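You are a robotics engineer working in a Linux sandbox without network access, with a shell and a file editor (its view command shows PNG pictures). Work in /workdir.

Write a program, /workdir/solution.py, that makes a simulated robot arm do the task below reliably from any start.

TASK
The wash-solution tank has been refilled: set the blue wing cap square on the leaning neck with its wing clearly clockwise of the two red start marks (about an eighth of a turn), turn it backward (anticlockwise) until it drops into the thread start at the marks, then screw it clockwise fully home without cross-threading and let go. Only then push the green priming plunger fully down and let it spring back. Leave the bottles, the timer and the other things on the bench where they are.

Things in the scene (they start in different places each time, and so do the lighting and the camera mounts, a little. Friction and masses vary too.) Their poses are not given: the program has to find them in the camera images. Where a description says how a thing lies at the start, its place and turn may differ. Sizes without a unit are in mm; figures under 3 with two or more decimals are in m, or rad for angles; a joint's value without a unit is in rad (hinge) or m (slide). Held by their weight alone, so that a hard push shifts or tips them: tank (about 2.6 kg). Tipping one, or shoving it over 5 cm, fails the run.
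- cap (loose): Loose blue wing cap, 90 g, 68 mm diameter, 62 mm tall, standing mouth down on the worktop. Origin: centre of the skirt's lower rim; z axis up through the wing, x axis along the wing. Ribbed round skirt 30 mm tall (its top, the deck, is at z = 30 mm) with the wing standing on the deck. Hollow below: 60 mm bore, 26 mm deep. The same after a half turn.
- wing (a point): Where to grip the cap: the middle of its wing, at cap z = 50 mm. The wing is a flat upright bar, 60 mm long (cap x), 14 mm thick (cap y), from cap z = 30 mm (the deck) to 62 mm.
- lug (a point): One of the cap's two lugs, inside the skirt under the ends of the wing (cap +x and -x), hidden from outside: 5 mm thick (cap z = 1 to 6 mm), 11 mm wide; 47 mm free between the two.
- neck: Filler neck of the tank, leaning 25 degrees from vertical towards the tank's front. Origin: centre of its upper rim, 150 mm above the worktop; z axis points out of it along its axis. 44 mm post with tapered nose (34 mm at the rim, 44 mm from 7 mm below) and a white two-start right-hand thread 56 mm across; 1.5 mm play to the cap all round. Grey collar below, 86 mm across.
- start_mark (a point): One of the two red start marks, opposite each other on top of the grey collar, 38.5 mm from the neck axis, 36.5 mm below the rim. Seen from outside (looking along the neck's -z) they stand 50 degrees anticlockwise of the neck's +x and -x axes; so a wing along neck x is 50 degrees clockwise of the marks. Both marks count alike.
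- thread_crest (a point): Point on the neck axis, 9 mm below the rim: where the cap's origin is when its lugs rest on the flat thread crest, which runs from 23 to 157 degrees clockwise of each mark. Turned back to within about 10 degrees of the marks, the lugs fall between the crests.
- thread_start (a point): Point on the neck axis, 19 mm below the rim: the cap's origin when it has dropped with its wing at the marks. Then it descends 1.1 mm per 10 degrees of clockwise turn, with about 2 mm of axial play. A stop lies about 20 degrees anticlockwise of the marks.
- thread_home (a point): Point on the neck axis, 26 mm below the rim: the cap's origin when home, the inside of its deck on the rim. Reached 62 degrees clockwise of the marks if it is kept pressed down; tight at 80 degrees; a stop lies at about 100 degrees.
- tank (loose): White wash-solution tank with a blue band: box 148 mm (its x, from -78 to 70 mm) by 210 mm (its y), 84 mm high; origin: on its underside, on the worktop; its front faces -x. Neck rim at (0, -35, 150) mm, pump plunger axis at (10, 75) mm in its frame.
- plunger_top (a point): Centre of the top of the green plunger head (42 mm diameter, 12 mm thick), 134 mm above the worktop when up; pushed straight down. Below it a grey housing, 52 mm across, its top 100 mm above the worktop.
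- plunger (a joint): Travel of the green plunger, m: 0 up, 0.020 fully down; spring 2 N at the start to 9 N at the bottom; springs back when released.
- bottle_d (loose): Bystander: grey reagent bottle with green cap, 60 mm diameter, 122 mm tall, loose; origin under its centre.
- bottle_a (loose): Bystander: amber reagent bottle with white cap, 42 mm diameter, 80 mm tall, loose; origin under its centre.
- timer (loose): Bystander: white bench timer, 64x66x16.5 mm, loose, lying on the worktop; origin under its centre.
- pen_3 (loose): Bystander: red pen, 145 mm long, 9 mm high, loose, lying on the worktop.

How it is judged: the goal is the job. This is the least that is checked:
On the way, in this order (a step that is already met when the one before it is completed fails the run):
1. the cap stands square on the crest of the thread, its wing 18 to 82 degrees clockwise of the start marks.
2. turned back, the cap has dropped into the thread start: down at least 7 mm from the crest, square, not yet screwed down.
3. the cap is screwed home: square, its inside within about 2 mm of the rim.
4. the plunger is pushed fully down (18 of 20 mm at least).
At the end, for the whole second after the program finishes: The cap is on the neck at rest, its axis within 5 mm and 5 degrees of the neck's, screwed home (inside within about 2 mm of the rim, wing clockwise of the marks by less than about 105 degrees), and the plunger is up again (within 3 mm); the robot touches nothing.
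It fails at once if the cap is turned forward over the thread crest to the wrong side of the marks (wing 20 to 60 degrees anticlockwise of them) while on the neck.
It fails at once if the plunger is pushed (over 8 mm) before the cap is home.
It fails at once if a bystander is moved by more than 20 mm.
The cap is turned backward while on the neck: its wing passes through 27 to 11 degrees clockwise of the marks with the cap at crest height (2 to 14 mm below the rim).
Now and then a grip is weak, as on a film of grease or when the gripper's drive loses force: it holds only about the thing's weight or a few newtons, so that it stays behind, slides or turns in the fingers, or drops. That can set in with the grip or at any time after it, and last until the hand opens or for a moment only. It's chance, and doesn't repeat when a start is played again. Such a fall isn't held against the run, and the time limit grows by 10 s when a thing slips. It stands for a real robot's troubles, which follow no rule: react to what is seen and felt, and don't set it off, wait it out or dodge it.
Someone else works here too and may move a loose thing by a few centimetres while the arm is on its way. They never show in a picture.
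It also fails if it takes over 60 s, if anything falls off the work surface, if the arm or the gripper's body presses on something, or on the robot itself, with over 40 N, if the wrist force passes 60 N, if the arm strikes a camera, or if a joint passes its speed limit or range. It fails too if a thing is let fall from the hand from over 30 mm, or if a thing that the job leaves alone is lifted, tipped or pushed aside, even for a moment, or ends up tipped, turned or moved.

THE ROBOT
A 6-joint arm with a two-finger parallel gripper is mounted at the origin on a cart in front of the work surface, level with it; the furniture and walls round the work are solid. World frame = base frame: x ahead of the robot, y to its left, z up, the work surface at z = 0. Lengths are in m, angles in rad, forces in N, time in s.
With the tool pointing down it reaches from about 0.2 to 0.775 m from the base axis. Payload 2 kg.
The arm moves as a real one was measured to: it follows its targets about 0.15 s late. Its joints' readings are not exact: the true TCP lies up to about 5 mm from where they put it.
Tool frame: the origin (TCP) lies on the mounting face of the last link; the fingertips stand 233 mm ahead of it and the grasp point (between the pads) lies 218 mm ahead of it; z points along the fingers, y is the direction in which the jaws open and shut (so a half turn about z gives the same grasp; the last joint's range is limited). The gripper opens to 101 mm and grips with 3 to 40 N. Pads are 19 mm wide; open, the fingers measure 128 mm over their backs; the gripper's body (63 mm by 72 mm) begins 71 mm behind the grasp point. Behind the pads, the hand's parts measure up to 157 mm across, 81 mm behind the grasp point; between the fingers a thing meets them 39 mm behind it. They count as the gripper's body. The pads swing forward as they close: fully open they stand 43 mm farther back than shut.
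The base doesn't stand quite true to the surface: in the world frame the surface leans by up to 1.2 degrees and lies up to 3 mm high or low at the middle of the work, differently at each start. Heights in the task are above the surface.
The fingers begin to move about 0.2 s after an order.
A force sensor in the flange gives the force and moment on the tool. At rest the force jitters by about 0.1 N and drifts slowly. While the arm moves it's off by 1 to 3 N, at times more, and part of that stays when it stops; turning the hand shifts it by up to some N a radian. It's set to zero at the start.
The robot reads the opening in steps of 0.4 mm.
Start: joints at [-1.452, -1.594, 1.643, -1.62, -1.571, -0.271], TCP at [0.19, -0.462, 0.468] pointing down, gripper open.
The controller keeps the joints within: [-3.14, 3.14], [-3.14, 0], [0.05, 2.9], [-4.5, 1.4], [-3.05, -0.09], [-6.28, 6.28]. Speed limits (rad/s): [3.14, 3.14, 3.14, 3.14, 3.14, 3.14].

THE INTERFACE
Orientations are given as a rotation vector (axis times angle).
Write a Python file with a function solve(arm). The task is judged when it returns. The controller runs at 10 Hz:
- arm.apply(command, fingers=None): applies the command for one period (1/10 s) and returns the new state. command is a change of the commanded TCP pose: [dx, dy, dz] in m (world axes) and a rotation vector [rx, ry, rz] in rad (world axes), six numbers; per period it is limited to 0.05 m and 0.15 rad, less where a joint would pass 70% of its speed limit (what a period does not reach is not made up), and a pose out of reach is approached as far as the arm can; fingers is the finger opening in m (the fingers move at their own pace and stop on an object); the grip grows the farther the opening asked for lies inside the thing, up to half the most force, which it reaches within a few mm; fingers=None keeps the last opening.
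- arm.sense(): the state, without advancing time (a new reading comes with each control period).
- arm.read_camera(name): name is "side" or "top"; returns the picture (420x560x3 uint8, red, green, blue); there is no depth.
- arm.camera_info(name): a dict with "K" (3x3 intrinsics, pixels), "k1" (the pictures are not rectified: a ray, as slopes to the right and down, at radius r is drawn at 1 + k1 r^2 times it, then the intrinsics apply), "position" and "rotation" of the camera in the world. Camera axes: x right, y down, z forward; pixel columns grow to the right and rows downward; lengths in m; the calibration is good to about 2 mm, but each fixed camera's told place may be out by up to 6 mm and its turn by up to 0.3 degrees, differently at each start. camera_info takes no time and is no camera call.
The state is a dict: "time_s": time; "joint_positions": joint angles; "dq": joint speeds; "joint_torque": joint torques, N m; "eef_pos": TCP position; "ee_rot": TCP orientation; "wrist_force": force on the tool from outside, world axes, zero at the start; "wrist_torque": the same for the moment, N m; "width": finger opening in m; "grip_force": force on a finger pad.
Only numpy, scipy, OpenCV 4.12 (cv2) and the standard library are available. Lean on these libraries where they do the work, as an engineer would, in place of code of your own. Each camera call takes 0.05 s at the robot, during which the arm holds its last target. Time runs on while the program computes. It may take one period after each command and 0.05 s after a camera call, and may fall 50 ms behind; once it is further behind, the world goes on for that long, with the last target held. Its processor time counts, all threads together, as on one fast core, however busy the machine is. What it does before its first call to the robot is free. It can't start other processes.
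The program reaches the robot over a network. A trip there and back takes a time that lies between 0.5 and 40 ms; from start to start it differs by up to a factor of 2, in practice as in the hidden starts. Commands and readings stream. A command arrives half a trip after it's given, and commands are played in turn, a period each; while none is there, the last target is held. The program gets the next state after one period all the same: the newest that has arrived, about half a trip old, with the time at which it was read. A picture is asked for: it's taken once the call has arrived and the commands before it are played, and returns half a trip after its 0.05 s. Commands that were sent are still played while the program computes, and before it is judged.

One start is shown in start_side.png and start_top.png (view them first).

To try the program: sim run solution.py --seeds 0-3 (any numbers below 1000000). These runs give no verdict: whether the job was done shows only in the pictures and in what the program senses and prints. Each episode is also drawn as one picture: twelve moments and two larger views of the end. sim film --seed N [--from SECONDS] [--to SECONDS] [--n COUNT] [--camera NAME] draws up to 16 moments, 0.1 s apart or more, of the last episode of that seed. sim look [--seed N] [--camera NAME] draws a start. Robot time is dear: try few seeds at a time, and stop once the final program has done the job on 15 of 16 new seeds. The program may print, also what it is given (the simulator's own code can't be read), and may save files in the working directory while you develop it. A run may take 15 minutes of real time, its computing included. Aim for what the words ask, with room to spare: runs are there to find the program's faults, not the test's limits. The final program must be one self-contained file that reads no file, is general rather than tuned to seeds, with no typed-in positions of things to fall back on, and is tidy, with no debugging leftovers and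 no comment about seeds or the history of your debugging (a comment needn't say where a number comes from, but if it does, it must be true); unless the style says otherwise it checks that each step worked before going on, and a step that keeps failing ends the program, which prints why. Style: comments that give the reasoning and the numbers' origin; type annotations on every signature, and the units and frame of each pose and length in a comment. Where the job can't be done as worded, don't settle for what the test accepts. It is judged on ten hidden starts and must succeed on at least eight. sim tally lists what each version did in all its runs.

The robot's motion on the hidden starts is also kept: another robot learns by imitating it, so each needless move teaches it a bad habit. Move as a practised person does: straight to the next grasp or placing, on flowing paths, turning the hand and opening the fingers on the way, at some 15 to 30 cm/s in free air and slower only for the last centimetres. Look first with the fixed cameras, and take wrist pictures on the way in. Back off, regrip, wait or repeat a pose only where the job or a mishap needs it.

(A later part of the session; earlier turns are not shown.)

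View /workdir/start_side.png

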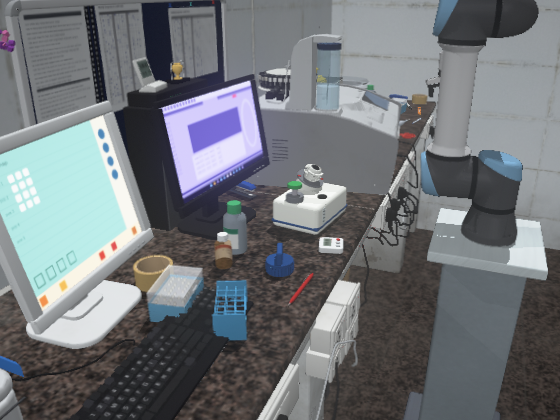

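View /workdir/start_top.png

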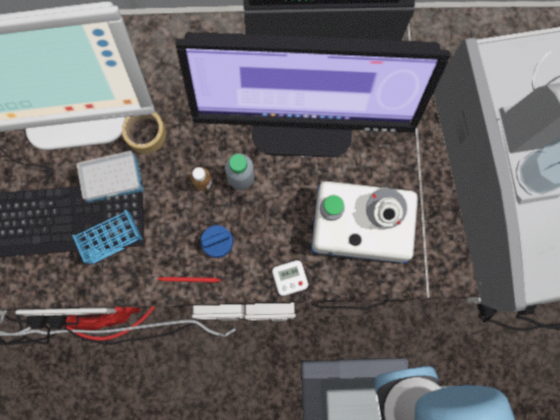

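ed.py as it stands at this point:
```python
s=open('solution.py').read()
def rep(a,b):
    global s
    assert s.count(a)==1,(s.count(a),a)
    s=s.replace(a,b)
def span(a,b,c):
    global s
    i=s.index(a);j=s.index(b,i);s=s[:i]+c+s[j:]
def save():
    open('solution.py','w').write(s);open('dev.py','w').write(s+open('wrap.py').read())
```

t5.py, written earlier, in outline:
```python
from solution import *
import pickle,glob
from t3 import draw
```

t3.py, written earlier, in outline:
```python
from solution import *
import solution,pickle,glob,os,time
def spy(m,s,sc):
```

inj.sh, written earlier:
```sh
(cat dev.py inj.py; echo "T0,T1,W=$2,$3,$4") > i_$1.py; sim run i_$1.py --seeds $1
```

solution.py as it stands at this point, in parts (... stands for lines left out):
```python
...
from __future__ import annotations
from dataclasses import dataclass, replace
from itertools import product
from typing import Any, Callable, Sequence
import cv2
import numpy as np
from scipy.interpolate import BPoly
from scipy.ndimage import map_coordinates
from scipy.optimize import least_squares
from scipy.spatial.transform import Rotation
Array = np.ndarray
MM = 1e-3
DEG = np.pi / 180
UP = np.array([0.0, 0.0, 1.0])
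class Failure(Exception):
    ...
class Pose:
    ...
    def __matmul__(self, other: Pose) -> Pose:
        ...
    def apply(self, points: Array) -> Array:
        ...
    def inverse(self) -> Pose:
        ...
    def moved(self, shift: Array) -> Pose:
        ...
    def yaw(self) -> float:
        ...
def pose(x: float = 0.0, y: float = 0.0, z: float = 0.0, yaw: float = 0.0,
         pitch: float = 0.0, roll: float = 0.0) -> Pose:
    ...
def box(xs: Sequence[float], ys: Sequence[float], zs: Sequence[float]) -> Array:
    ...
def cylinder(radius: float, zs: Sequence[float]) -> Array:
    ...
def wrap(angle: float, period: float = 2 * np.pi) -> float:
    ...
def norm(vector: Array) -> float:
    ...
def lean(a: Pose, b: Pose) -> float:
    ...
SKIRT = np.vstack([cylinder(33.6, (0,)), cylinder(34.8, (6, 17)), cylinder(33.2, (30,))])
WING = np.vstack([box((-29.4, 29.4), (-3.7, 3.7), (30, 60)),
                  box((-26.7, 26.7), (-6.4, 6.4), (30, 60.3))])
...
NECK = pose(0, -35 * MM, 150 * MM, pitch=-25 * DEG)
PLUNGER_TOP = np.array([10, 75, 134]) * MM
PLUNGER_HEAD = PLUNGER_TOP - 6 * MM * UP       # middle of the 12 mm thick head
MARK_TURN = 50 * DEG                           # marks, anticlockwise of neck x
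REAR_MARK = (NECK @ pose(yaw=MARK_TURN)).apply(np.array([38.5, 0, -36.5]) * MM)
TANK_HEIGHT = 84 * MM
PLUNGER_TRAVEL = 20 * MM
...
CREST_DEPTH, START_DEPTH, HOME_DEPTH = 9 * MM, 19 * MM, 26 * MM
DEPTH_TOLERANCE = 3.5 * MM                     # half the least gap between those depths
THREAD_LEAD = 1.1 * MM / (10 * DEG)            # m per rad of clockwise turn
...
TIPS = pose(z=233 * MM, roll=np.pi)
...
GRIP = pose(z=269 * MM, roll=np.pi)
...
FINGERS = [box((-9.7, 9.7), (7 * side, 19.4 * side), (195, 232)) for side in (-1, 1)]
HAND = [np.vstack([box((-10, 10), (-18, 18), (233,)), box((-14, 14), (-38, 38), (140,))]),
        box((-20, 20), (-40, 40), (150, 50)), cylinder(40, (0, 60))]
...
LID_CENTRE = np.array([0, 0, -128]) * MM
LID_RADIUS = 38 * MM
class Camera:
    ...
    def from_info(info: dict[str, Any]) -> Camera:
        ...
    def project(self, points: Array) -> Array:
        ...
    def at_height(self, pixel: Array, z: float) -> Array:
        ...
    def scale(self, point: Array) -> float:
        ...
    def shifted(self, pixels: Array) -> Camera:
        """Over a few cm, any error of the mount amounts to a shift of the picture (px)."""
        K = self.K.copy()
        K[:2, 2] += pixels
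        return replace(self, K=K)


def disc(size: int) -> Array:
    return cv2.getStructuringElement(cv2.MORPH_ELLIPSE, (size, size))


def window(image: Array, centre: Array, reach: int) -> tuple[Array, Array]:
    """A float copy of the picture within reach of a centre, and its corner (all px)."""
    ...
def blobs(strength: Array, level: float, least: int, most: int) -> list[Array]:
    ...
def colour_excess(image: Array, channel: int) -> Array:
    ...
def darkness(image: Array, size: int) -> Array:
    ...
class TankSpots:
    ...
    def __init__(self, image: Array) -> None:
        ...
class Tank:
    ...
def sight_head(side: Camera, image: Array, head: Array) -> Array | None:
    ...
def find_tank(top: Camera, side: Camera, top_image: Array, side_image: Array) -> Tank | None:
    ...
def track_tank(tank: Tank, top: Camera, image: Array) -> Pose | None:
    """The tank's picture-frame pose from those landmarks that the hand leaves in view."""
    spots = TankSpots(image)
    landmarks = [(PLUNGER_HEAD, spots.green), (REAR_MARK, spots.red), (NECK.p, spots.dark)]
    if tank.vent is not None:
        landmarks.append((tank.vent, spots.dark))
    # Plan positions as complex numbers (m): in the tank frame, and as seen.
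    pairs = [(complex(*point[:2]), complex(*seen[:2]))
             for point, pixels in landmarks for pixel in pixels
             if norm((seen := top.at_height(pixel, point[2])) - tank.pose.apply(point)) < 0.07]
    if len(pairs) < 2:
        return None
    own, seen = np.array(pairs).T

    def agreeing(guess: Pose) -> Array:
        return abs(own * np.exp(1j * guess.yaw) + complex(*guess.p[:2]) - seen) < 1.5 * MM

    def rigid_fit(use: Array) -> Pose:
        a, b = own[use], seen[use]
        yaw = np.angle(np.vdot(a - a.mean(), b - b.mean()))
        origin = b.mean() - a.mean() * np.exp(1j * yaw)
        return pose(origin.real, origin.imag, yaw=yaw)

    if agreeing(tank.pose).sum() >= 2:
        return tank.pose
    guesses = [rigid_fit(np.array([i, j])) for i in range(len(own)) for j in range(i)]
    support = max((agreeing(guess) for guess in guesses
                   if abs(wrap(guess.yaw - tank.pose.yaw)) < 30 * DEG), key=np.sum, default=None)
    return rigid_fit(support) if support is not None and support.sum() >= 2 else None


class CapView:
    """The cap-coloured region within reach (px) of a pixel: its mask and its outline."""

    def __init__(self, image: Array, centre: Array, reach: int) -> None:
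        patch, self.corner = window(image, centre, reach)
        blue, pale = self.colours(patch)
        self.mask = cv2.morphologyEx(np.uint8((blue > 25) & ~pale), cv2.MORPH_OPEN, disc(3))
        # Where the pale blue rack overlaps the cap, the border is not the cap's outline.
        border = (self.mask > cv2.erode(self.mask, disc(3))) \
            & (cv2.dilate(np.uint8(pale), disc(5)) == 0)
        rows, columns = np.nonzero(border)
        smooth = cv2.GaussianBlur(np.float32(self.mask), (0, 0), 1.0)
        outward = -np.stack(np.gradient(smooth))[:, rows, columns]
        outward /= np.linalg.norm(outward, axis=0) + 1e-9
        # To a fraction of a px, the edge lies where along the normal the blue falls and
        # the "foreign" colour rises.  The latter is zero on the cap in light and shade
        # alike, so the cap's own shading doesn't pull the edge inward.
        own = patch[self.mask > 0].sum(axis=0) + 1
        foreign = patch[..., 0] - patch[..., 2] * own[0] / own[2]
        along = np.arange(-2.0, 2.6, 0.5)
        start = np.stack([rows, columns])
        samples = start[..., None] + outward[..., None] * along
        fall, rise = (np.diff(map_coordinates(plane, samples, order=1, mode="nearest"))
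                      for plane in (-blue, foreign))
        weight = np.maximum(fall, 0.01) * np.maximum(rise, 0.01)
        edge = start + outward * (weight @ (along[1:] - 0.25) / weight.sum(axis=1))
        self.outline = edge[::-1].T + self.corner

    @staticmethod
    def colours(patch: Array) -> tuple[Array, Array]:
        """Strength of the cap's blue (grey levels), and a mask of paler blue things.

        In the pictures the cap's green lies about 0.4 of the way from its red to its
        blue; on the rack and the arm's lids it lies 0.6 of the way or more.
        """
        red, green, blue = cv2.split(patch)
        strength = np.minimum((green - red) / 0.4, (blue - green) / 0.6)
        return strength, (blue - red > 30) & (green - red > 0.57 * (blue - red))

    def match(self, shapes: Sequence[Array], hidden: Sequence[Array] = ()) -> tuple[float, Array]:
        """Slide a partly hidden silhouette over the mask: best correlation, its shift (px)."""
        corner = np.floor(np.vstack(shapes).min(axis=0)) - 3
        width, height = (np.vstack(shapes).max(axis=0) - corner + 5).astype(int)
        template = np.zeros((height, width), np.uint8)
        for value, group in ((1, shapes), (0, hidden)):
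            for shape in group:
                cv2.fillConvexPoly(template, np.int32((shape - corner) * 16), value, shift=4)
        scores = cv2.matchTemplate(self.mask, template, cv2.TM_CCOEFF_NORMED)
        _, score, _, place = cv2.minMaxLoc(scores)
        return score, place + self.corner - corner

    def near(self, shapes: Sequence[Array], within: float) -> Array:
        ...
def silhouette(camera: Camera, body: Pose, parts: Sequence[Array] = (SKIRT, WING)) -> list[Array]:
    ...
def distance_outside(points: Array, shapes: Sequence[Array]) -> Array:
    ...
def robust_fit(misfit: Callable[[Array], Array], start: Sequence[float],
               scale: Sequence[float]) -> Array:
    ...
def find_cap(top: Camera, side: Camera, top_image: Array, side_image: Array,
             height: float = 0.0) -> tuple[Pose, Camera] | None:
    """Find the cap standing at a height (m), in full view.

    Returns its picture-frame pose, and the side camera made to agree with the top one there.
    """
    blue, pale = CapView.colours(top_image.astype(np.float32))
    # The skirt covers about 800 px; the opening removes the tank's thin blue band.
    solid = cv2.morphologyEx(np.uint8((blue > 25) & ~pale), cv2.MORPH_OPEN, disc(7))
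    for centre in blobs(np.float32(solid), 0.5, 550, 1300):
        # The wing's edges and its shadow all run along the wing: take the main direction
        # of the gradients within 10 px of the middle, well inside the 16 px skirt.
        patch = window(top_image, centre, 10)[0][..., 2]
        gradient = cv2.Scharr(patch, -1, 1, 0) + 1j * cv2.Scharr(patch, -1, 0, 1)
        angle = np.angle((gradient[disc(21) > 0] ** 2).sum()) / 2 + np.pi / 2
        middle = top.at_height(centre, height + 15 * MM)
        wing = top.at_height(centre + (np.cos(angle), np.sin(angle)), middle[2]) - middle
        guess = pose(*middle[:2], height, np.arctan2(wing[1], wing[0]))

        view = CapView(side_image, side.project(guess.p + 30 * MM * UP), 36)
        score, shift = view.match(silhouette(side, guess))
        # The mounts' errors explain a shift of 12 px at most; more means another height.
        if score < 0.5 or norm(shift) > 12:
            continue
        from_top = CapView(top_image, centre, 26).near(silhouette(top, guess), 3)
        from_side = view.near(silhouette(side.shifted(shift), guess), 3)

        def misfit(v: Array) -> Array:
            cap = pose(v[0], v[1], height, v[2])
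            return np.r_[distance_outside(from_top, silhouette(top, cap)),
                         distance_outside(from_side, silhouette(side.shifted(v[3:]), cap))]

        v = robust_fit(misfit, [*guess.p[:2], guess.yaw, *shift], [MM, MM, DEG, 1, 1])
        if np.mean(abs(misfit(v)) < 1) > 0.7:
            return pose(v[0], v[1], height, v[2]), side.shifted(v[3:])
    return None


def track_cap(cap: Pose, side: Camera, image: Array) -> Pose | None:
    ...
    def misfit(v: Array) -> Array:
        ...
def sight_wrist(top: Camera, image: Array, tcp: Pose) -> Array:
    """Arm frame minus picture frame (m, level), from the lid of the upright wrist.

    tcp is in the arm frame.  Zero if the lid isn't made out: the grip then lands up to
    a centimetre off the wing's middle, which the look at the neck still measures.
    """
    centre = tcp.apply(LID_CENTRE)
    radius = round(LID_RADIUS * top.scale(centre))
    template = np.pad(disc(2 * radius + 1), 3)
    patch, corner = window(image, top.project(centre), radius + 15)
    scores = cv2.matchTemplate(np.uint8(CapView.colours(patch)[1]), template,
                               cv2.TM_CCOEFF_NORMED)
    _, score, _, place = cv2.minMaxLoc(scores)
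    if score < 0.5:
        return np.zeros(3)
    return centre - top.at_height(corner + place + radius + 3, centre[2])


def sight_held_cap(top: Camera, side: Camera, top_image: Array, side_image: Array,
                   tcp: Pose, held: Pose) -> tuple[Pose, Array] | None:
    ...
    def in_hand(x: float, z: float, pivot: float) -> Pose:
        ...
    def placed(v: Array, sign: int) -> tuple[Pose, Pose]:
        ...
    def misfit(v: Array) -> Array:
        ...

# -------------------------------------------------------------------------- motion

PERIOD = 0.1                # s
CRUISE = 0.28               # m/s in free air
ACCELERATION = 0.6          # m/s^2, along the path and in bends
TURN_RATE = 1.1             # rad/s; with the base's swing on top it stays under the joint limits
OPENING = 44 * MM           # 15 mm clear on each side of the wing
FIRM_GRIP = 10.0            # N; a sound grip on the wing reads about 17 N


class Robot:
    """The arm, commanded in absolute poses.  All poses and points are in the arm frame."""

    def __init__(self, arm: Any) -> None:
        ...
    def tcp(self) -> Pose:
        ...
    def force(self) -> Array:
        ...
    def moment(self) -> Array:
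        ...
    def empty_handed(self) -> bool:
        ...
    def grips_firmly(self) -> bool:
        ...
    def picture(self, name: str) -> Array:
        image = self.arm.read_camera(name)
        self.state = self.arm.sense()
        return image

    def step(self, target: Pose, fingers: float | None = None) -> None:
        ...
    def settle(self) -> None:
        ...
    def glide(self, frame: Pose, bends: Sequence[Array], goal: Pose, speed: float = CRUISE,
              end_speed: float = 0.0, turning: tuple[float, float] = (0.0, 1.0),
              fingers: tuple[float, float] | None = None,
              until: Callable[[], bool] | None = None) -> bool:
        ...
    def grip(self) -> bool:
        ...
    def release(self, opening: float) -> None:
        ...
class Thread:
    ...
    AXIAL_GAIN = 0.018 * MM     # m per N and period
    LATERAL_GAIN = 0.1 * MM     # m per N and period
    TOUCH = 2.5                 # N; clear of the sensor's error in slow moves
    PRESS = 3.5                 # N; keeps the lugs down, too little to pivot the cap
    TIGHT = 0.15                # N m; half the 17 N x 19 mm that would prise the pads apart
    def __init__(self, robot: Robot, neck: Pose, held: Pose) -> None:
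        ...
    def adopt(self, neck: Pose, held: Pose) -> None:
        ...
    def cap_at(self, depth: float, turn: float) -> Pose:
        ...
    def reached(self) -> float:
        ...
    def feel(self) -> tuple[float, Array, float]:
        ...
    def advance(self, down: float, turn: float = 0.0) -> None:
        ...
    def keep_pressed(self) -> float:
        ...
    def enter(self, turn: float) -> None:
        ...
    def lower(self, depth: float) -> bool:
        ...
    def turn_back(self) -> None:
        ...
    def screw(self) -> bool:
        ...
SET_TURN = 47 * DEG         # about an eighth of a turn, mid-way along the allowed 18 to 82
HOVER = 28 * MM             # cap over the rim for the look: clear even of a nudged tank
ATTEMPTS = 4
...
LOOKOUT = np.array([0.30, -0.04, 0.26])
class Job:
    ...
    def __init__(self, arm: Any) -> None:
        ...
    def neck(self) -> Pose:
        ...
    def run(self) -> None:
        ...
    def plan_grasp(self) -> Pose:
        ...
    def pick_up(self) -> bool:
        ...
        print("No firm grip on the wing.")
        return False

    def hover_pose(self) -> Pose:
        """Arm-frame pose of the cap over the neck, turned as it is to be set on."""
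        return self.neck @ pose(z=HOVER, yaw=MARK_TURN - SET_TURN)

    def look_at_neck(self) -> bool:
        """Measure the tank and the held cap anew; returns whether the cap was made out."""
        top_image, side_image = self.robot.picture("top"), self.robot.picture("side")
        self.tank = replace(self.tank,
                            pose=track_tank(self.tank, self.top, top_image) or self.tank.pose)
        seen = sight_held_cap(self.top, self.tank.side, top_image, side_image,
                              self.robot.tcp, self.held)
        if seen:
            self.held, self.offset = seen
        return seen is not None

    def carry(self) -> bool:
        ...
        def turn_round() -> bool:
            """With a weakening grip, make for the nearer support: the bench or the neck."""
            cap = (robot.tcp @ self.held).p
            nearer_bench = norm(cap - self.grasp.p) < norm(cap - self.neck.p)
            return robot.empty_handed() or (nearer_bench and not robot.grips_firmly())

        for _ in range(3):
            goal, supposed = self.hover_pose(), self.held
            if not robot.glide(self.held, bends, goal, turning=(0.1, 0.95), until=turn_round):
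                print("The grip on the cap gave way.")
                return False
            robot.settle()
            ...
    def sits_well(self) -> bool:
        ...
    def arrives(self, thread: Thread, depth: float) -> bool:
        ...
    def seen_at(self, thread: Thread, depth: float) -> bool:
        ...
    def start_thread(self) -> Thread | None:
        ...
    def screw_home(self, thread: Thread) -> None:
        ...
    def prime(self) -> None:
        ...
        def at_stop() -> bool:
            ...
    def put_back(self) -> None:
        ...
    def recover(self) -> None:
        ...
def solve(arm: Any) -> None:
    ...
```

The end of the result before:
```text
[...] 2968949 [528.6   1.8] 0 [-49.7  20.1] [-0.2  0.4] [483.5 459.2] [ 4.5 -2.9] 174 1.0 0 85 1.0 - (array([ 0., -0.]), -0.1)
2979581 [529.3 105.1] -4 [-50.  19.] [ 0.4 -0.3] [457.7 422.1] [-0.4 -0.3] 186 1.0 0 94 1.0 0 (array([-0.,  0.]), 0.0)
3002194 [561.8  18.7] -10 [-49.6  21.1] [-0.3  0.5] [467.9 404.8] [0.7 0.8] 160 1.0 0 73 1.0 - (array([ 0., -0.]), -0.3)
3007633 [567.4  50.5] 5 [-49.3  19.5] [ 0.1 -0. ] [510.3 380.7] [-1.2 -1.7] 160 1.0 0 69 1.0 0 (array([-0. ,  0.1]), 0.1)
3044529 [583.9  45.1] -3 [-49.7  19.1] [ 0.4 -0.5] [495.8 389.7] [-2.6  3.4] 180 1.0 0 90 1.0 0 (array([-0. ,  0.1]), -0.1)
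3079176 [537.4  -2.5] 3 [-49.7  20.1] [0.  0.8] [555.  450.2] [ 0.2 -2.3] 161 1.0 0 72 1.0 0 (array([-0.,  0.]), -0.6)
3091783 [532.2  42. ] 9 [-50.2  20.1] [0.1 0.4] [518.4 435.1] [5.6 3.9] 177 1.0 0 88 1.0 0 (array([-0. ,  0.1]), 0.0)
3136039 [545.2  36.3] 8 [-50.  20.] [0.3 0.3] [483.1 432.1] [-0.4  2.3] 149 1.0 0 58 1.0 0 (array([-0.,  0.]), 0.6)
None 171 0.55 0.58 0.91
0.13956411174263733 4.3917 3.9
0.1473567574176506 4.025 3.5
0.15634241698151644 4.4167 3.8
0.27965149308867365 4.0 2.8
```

```bash
cd /workdir; python3 - <<'E'
from ed import *
rep("OPENING = 44 * MM           # 15 mm clear on each side of the wing","OPENING = 38 * MM           # 12 mm clear on each side of the wing, and slim beside the bottles")
save()
E
sh inj.sh 12 0.1 60 0.0136| grep -v drawn; sim run dev.py --seeds 13-20 | grep -v drawn
```

```text
seed 12: ran (25.35 s)
  peaks (forces smoothed over 0.04 s; joint_speed as a share of its limit): {'wrist_N': 23.41, 'joint_speed': 0.38}
  printed:
    The grip on the cap gave way.
    look 13.6 True held [ -1.8 272.6] piv -0.3 off [-0.6 -2.2 -1. ] cap [-2.3 -1.8 25.5] [-0.3 -0. ] dtank 0.0
    lower True 8.0 [0. 0.]; lower True 18.3 [-0.2  0. ]; screw True 81.7 deg 25.2 [-0.5  0.2]
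    The cap is screwed home and the pump is primed.
    data/r_2538765_2404.pkl
1 run
seed 13: ran (20.62 s)
  peaks (forces smoothed over 0.04 s; joint_speed as a share of its limit): {'wrist_N': 23.02, 'joint_speed': 0.41}; upsets: ['cap was moved 32 mm at 3.4 s']
  printed:
    look 8.9 True held [ -3.3 270.8] piv 1.2 off [-4.8 -0.5 -6. ] cap [-0.8 -5.6 31.5] [1.2 0.1] dtank 0.0
    lower True 7.9 [0. 0.]; lower True 18.7 [-0.1  0.2]; screw True 81.7 deg 25.4 [-0.5  0.5]
    The cap is screwed home and the pump is primed.
    data/r_3081171_1930.pkl
seed 14: ran (21.27 s, 0.05 s of it while the program computed)
  peaks (forces smoothed over 0.04 s; joint_speed as a share of its limit): {'wrist_N': 23.12, 'joint_speed': 0.37}
  printed:
    look 9.1 True held [  2.  274.9] piv 0.3 off [-1.3 -4.8 -1.4] cap [ 2.7 -5.5 23.2] [0.3 0. ] dtank 0.0
    lower True 8.3 [0. 0.]; lower True 18.7 [-0.2  0. ]; screw True 83.2 deg 25.6 [-0.7  0.1]
    The cap is screwed home and the pump is primed.
    data/r_2548897_1995.pkl
seed 15: ran (19.3 s)
  peaks (forces smoothed over 0.04 s; joint_speed as a share of its limit): {'wrist_N': 21.74, 'joint_speed': 0.41}
  printed:
    look 8.0 True held [  1.3 274.2] piv -1.1 off [ 0.5 -3.8 -9.9] cap [ 2.7 -2.4 32.9] [-1.1 -0.1] dtank 0.0
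    lower True 8.0 [0. 0.]; lower True 17.9 [ 0. -0.]; screw True 83.2 deg 25.3 [-0.1 -0. ]
    The cap is screwed home and the pump is primed.
    data/r_2665354_1799.pkl
seed 16: ran (19.9 s)
  peaks (forces smoothed over 0.04 s; joint_speed as a share of its limit): {'wrist_N': 18.09, 'joint_speed': 0.42}; upsets: ['cap was moved 20 mm at 3.1 s']
  printed:
    look 8.1 True held [ -2.1 270.6] piv -0.3 off [0.2 6.5 0.1] cap [-1.2 -5.1 25.7] [-0.3 -0. ] dtank 0.0
    lower True 7.9 [0. 0.]; lower True 18.3 [-0.1  0. ]; screw True 83.2 deg 25.2 [-0.3  0.1]
    The cap is screwed home and the pump is primed.
    data/r_2698523_1859.pkl
seed 17: ran (19.7 s)
  peaks (forces smoothed over 0.04 s; joint_speed as a share of its limit): {'wrist_N': 20.29, 'joint_speed': 0.4}
  printed:
    look 8.2 True held [ -0.6 271.4] piv -1.2 off [ 5.2 -2.5 -6.9] cap [ 1.1 -0.5 32.3] [-1.1 -0.1] dtank 0.0
    lower True 8.3 [0. 0.]; lower True 18.2 [-0.1  0. ]; screw True 81.7 deg 25.3 [-0.2  0. ]
    The cap is screwed home and the pump is primed.
    data/r_2825156_1839.pkl
seed 18: ran (20.36 s)
  peaks (forces smoothed over 0.04 s; joint_speed as a share of its limit): {'wrist_N': 22.24, 'joint_speed': 0.4}; upsets: ['cap was moved 35 mm at 3.9 s']
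  printed:
    look 8.9 True held [ -0.9 269. ] piv -1.2 off [-2.3 -5.9 -2.2] cap [-1.7 -1.8 30.8] [-1.2 -0.1] dtank 0.0
    lower True 6.9 [0. 0.]; lower True 17.5 [ 0.  -0.1]; screw True 83.2 deg 24.6 [-0.3 -0.4]
    The cap is screwed home and the pump is primed.
    data/r_2389208_1905.pkl
seed 19: ran (20.13 s)
  peaks (forces smoothed over 0.04 s; joint_speed as a share of its limit): {'wrist_N': 22.16, 'joint_speed': 0.4}
  printed:
    look 8.5 True held [  0.7 272. ] piv -1.3 off [-3.6 -8.3 -6.5] cap [ 2.6 -2.8 31.1] [-1.3 -0.1] dtank 0.0
    lower True 8.3 [0. 0.]; lower True 18.4 [ 0.4 -0.2]; screw True 83.2 deg 25.5 [ 0.1 -0.4]
    The cap is screwed home and the pump is primed.
    data/r_2569045_1882.pkl
seed 20: ran (48.68 s, 0.12 s of it while the program computed)
  peaks (forces smoothed over 0.04 s; joint_speed as a share of its limit): {'wrist_N': 6.31, 'joint_speed': 0.3}; upsets: ['cap was moved 26 mm at 3.4 s']
  printed:
    look 9.0 False held [  0. 269.] piv 0.0 off [0.2 3.4 0. ] cap [-0.2  0.  27.9] [ 0. -0.] dtank 0.0
    The cap doesn't sit well in the fingers.
    look 19.8 False held [  0. 269.] piv 0.0 off [1.3 3.2 0. ] cap [-0.2  0.  27.9] [ 0. -0.] dtank 0.0
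    The cap doesn't sit well in the fingers.
    look 30.4 False held [  0. 269.] piv 0.0 off [0.9 3.  0. ] cap [-0.1  0.  27.9] [ 0. -0.] dtank 0.0
    The cap doesn't sit well in the fingers.
    look 41.2 False held [  0. 269.] piv 0.0 off [2.1 2.8 0. ] cap [-0.1  0.  27.9] [ 0. -0.] dtank 0.0
    The cap doesn't sit well in the fingers.
    Stopped: the cap didn't reach the thread start in 4 attempts.
    data/r_2811673_4736.pkl
8 run
```

```bash
cd /workdir; cat > t10.py <<'E'
from t5 import *
from t3 import spy
import sys
T,t,a,b,tcp=next(looks(sys.argv[1]));print(t.pose.p,t.pose.yaw/DEG,T.mount.p,sight_held_cap(T,t.side,a,b,tcp,GRIP),spy.r);c=tcp@GRIP
cv2.imwrite('pics/z.png',np.hstack([draw(a,T,c.p,silhouette(T,c)+silhouette(T,tcp,HAND),z=7,r=50),draw(b,t.side,c.p,silhouette(t.side,c),z=7,r=50)]))
E
python3 t10.py data/r_2811673_4736.pkl
```

View /workdir/pics/z.png

```text
[ 0.6  0.  -0. ] 2.3229502411818883 [0.3 0.3 1.4] None 186 0.61 -0.07 0.3
```

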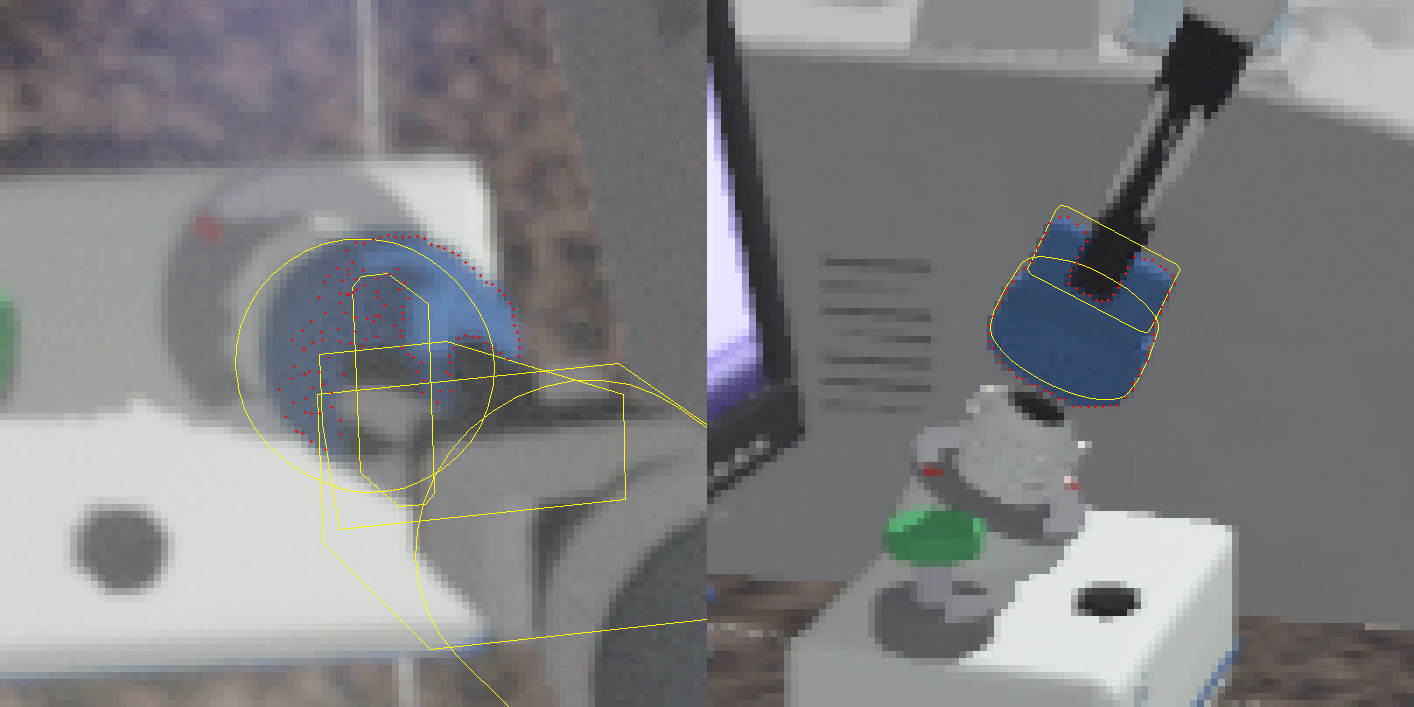

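```bash
cd /workdir; python3 - <<'E'
from ed import *
rep('''def disc(size''','''def without_haze(image: Array) -> Array:
    """Remove veiling glare, which would otherwise wash the colour out of shadows.

    Glare adds light (grey level to the power 2.2) everywhere, and the darkest hundredth
    of the picture shows how much.  Black things are left at grey level 25 or so.
    """
    black = np.percentile(cv2.cvtColor(image[::4, ::4], cv2.COLOR_RGB2GRAY), 1)
    light = np.arange(256) ** 2.2 - max(black ** 2.2 - 25 ** 2.2, 0)
    return cv2.LUT(image, np.uint8(np.round(np.maximum(light, 0) ** (1 / 2.2))))


def disc(size''')
rep("image = self.arm.read_camera(name)","image = without_haze(self.arm.read_camera(name))")
rep('''        blue, pale = self.colours(patch)
        self.mask = cv2.morphologyEx(np.uint8((blue > 25) & ~pale), cv2.MORPH_OPEN, disc(3))
''','''        own_blue, pale = self.masks(patch)
        self.mask = cv2.morphologyEx(own_blue, cv2.MORPH_OPEN, disc(3))
''')
rep('''disc(3))) \\
            & (cv2.dilate(np.uint8(pale), disc(5)) == 0)''','''disc(3))) & (cv2.dilate(pale, disc(5)) == 0)''')
rep("(-blue, foreign)","(-self.blueness(patch), foreign)")
span("    def colours(","    def match(",'''    def blueness(patch: Array) -> Array:
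        """Blue less red (grey levels), cut down for purple (the screen) and for green."""
        red, green, blue = cv2.split(patch)
        return np.minimum(blue - red, np.minimum((green - red) / 0.3, (blue - green) / 0.5))

    @staticmethod
    def masks(patch: Array) -> tuple[Array, Array]:
        """Masks of the cap's blue and of paler blue things.

        In the pictures the cap's green lies about 0.4 of the way from its red to its
        blue; on the rack and the arm's lids it lies 0.6 of the way or more.
        """
        patch = cv2.GaussianBlur(patch, (3, 3), 0.6)
        red, green, blue = cv2.split(patch)
        pale = (blue - red > 30) & (green - red > 0.57 * (blue - red))
        return np.uint8((CapView.blueness(patch) > 25) & ~pale), np.uint8(pale)

''')
rep("    blue, pale = CapView.colours(top_image.astype(np.float32))\n","")
rep("np.uint8((blue > 25) & ~pale), cv2.MORPH_OPEN, disc(7)","CapView.masks(np.float32(top_image))[0], cv2.MORPH_OPEN, disc(7)")
rep('''np.uint8(CapView.colours(patch)[1]), template,
                               cv2''','''CapView.masks(patch)[1], template, cv2''')
save()
E
cat > reg.py <<'E'
from t5 import *
import solution
rf=solution.robust_fit=__import__('t3').rf
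def spy(m,s,sc):
    v=rf(m,s,sc);r=m(v);spy.r='%d/%.2f'%(len(r),np.mean(abs(r)<1));spy.f=np.mean(abs(r)<1);return v
solution.robust_fit=spy
W=without_haze;P=lambda s:Pose(s['eef_pos'],Rotation.from_rotvec(s['ee_rot']).as_matrix())
o=[]
for f in sorted(glob.glob('data/[pq]_*.pkl')):
    d=pickle.load(open(f,'rb'));T=Camera.from_info(d['top_i']);S=Camera.from_info(d['side_i']);a,b=W(d['top'][0]),W(d['side'][0])
    t=find_tank(T,S,a,b);r=find_cap(T,S,a,b);q=spy.f
    if not(t and r and t.vent is not None and t.side is not t.head_side):print(f,'FAIL',t is None,r is None,q);continue
    c,s=r;c2=track_cap(pose(*(c.p+[.02,-.02,0]),c.yaw+.4),s,b);o.append((q,spy.f,norm(c2.p-c.p)/MM,abs(wrap(c2.yaw-c.yaw,np.pi))/DEG,*[np.percentile(d[n][0].mean(2),1) for n in('top','side')]))
np.set_printoptions(precision=2);print(np.sort(o,0)[[0,1,2,-3,-2,-1]]);np.set_printoptions(precision=1)
seen=set()
for f in sorted(glob.glob('data/r_*.pkl')):
    if f[:14] in seen:continue
    seen.add(f[:14])
    L=pickle.load(open(f,'rb'));T=Camera.from_info(L['info']['top']);S=Camera.from_info(L['info']['side']);I=L['im']
    t=find_tank(T,S,W(I[0][1]),W(I[1][1]));k=[i for i,x in enumerate(I) if x[3]=='look_at_neck']
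    if not k:continue
    a,b=W(I[k[0]][1]),W(I[k[1]][1]);tcp=P(I[k[1]][2]);r=sight_held_cap(T,t.side,a,b,tcp,GRIP)
    t2=track_tank(replace(t,pose=t.pose.moved(np.array([.02,.01,0]))),T,a)
    print(f[7:14],np.percentile(I[0][1].mean(2),1).round(),sight_wrist(T,W(I[3][1]),P(I[3][2]))[:2]/MM,spy.r,*((r[0].p[[0,2]]/MM,round(np.arcsin(r[0].R[0,2])/DEG,1),((t.pose@NECK).moved(r[1]).inverse()@tcp@r[0]).p/MM) if r else ['NONE']),track_tank(t,T,a) is t.pose,t2 and ((t2@NECK).p-(t.pose@NECK).p)[:2]/MM)
E
OMP_NUM_THREADS=1 python3 reg.py
```

```text
[[ 0.91  0.82  0.01  0.01 24.67 17.33]
 [ 0.93  0.87  0.01  0.01 25.33 17.33]
 [ 0.94  0.88  0.01  0.01 26.66 18.67]
 [ 1.    1.    0.15  1.27 41.33 34.33]
 [ 1.    1.    0.2   1.51 42.67 34.67]
 [ 1.    1.    0.22  2.17 43.33 34.67]]
2389208 31.0 [-4.  -7.7] 151/1.00 [ -0.8 269. ] -1.1 [-1.6 -1.7 30.7] True [ 0.4 -0.1]
2538765 27.0 [-3.3 -4.4] 156/0.98 [ -1.8 272.8] -0.2 [-2.3 -1.7 25.4] True [1.  0.1]
2548897 33.0 [ -0.4 -10.4] 157/0.97 [  2.1 275.1] 0.3 [ 2.7 -5.4 23.1] True [0.7 0.3]
2569045 34.0 [ -5.  -10.9] 147/1.00 [  0.9 272.2] -1.2 [ 2.6 -2.7 31. ] True [ 0.1 -0.2]
2581008 29.0 [ 3.5 -0.7] 155/0.98 [  1.1 275.1] 0.6 [ 0.4 -1.9 26.6] True [-0.3 -0.3]
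2647856 33.0 [-2.7  2.1] 152/0.98 [ -5.9 276.6] 2.5 [-1.3 -2.8 27.5] True [0.6 0.1]
2665354 42.0 [-2.4 -6.2] 153/1.00 [  1.3 274.3] -1.1 [ 2.9 -2.3 32.9] True [ 0.1 -0. ]
2685568 28.0 [-2.9 -1.4] 157/1.00 [  0.8 270.8] 0.1 [-0.4 -0.1 36.3] True [ 0.  -0.2]
2698523 30.0 [1.  1.5] 152/1.00 [ -2.  270.8] -0.2 [-1.1 -5.  25.6] True [0.2 0.1]
2726702 31.0 [-7.1 -5.7] 150/1.00 [ -0.1 270.7] -0.6 [ 2.7 -5.  33.9] True [-0.1  0.1]
2767602 32.0 [-2.3  1.4] 155/0.99 [  0.4 272.3] -0.2 [-0.6 -2.2 29.3] True [0.3 0.2]
2796696 31.0 [-2.  -3.3] 156/0.99 [ -3.1 265.2] 0.4 [ 0.6 -2.6 33.1] True [0.5 0.2]
2811673 30.0 [0.2 3.4] 160/0.89 [ -0.6 275.3] 0.4 [ 0.9 -6.9 19.5] True [0.4 0.4]
2825156 42.0 [ 4. -3.] 150/1.00 [ -0.4 271.4] -1.2 [ 1.2 -0.1 32.4] True [0.2 0. ]
2921266 31.0 [-7.2 -2.6] 157/1.00 [ -0.1 267.9] 0.1 [-0.5 -3.7 33.5] True [ 0.3 -0.1]
2961681 41.0 [-0.7 -0.6] 151/1.00 [ -3.9 269.3] 0.1 [ 0.7 -3.3 30. ] True [-0.1  0.1]
3000892 38.0 [-2.  -1.9] 151/1.00 NONE True [ 0.2 -0.4]
3081171 44.0 [-4.3 -5.9] 160/0.95 [ -3.3 271. ] 1.1 [-0.7 -5.  31.7] True [0.1 0.4]
3100172 29.0 [ 4.  -3.6] 150/1.00 [ -1.7 267.5] 0.5 [-2.  -2.2 29.7] True [-0.3 -0.2]
3145948 33.0 [ 3.4 -6.5] 163/0.97 [ -1.3 271.7] 0.6 [ 1.8 -1.  28.9] True [-0.2 -0. ]
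```

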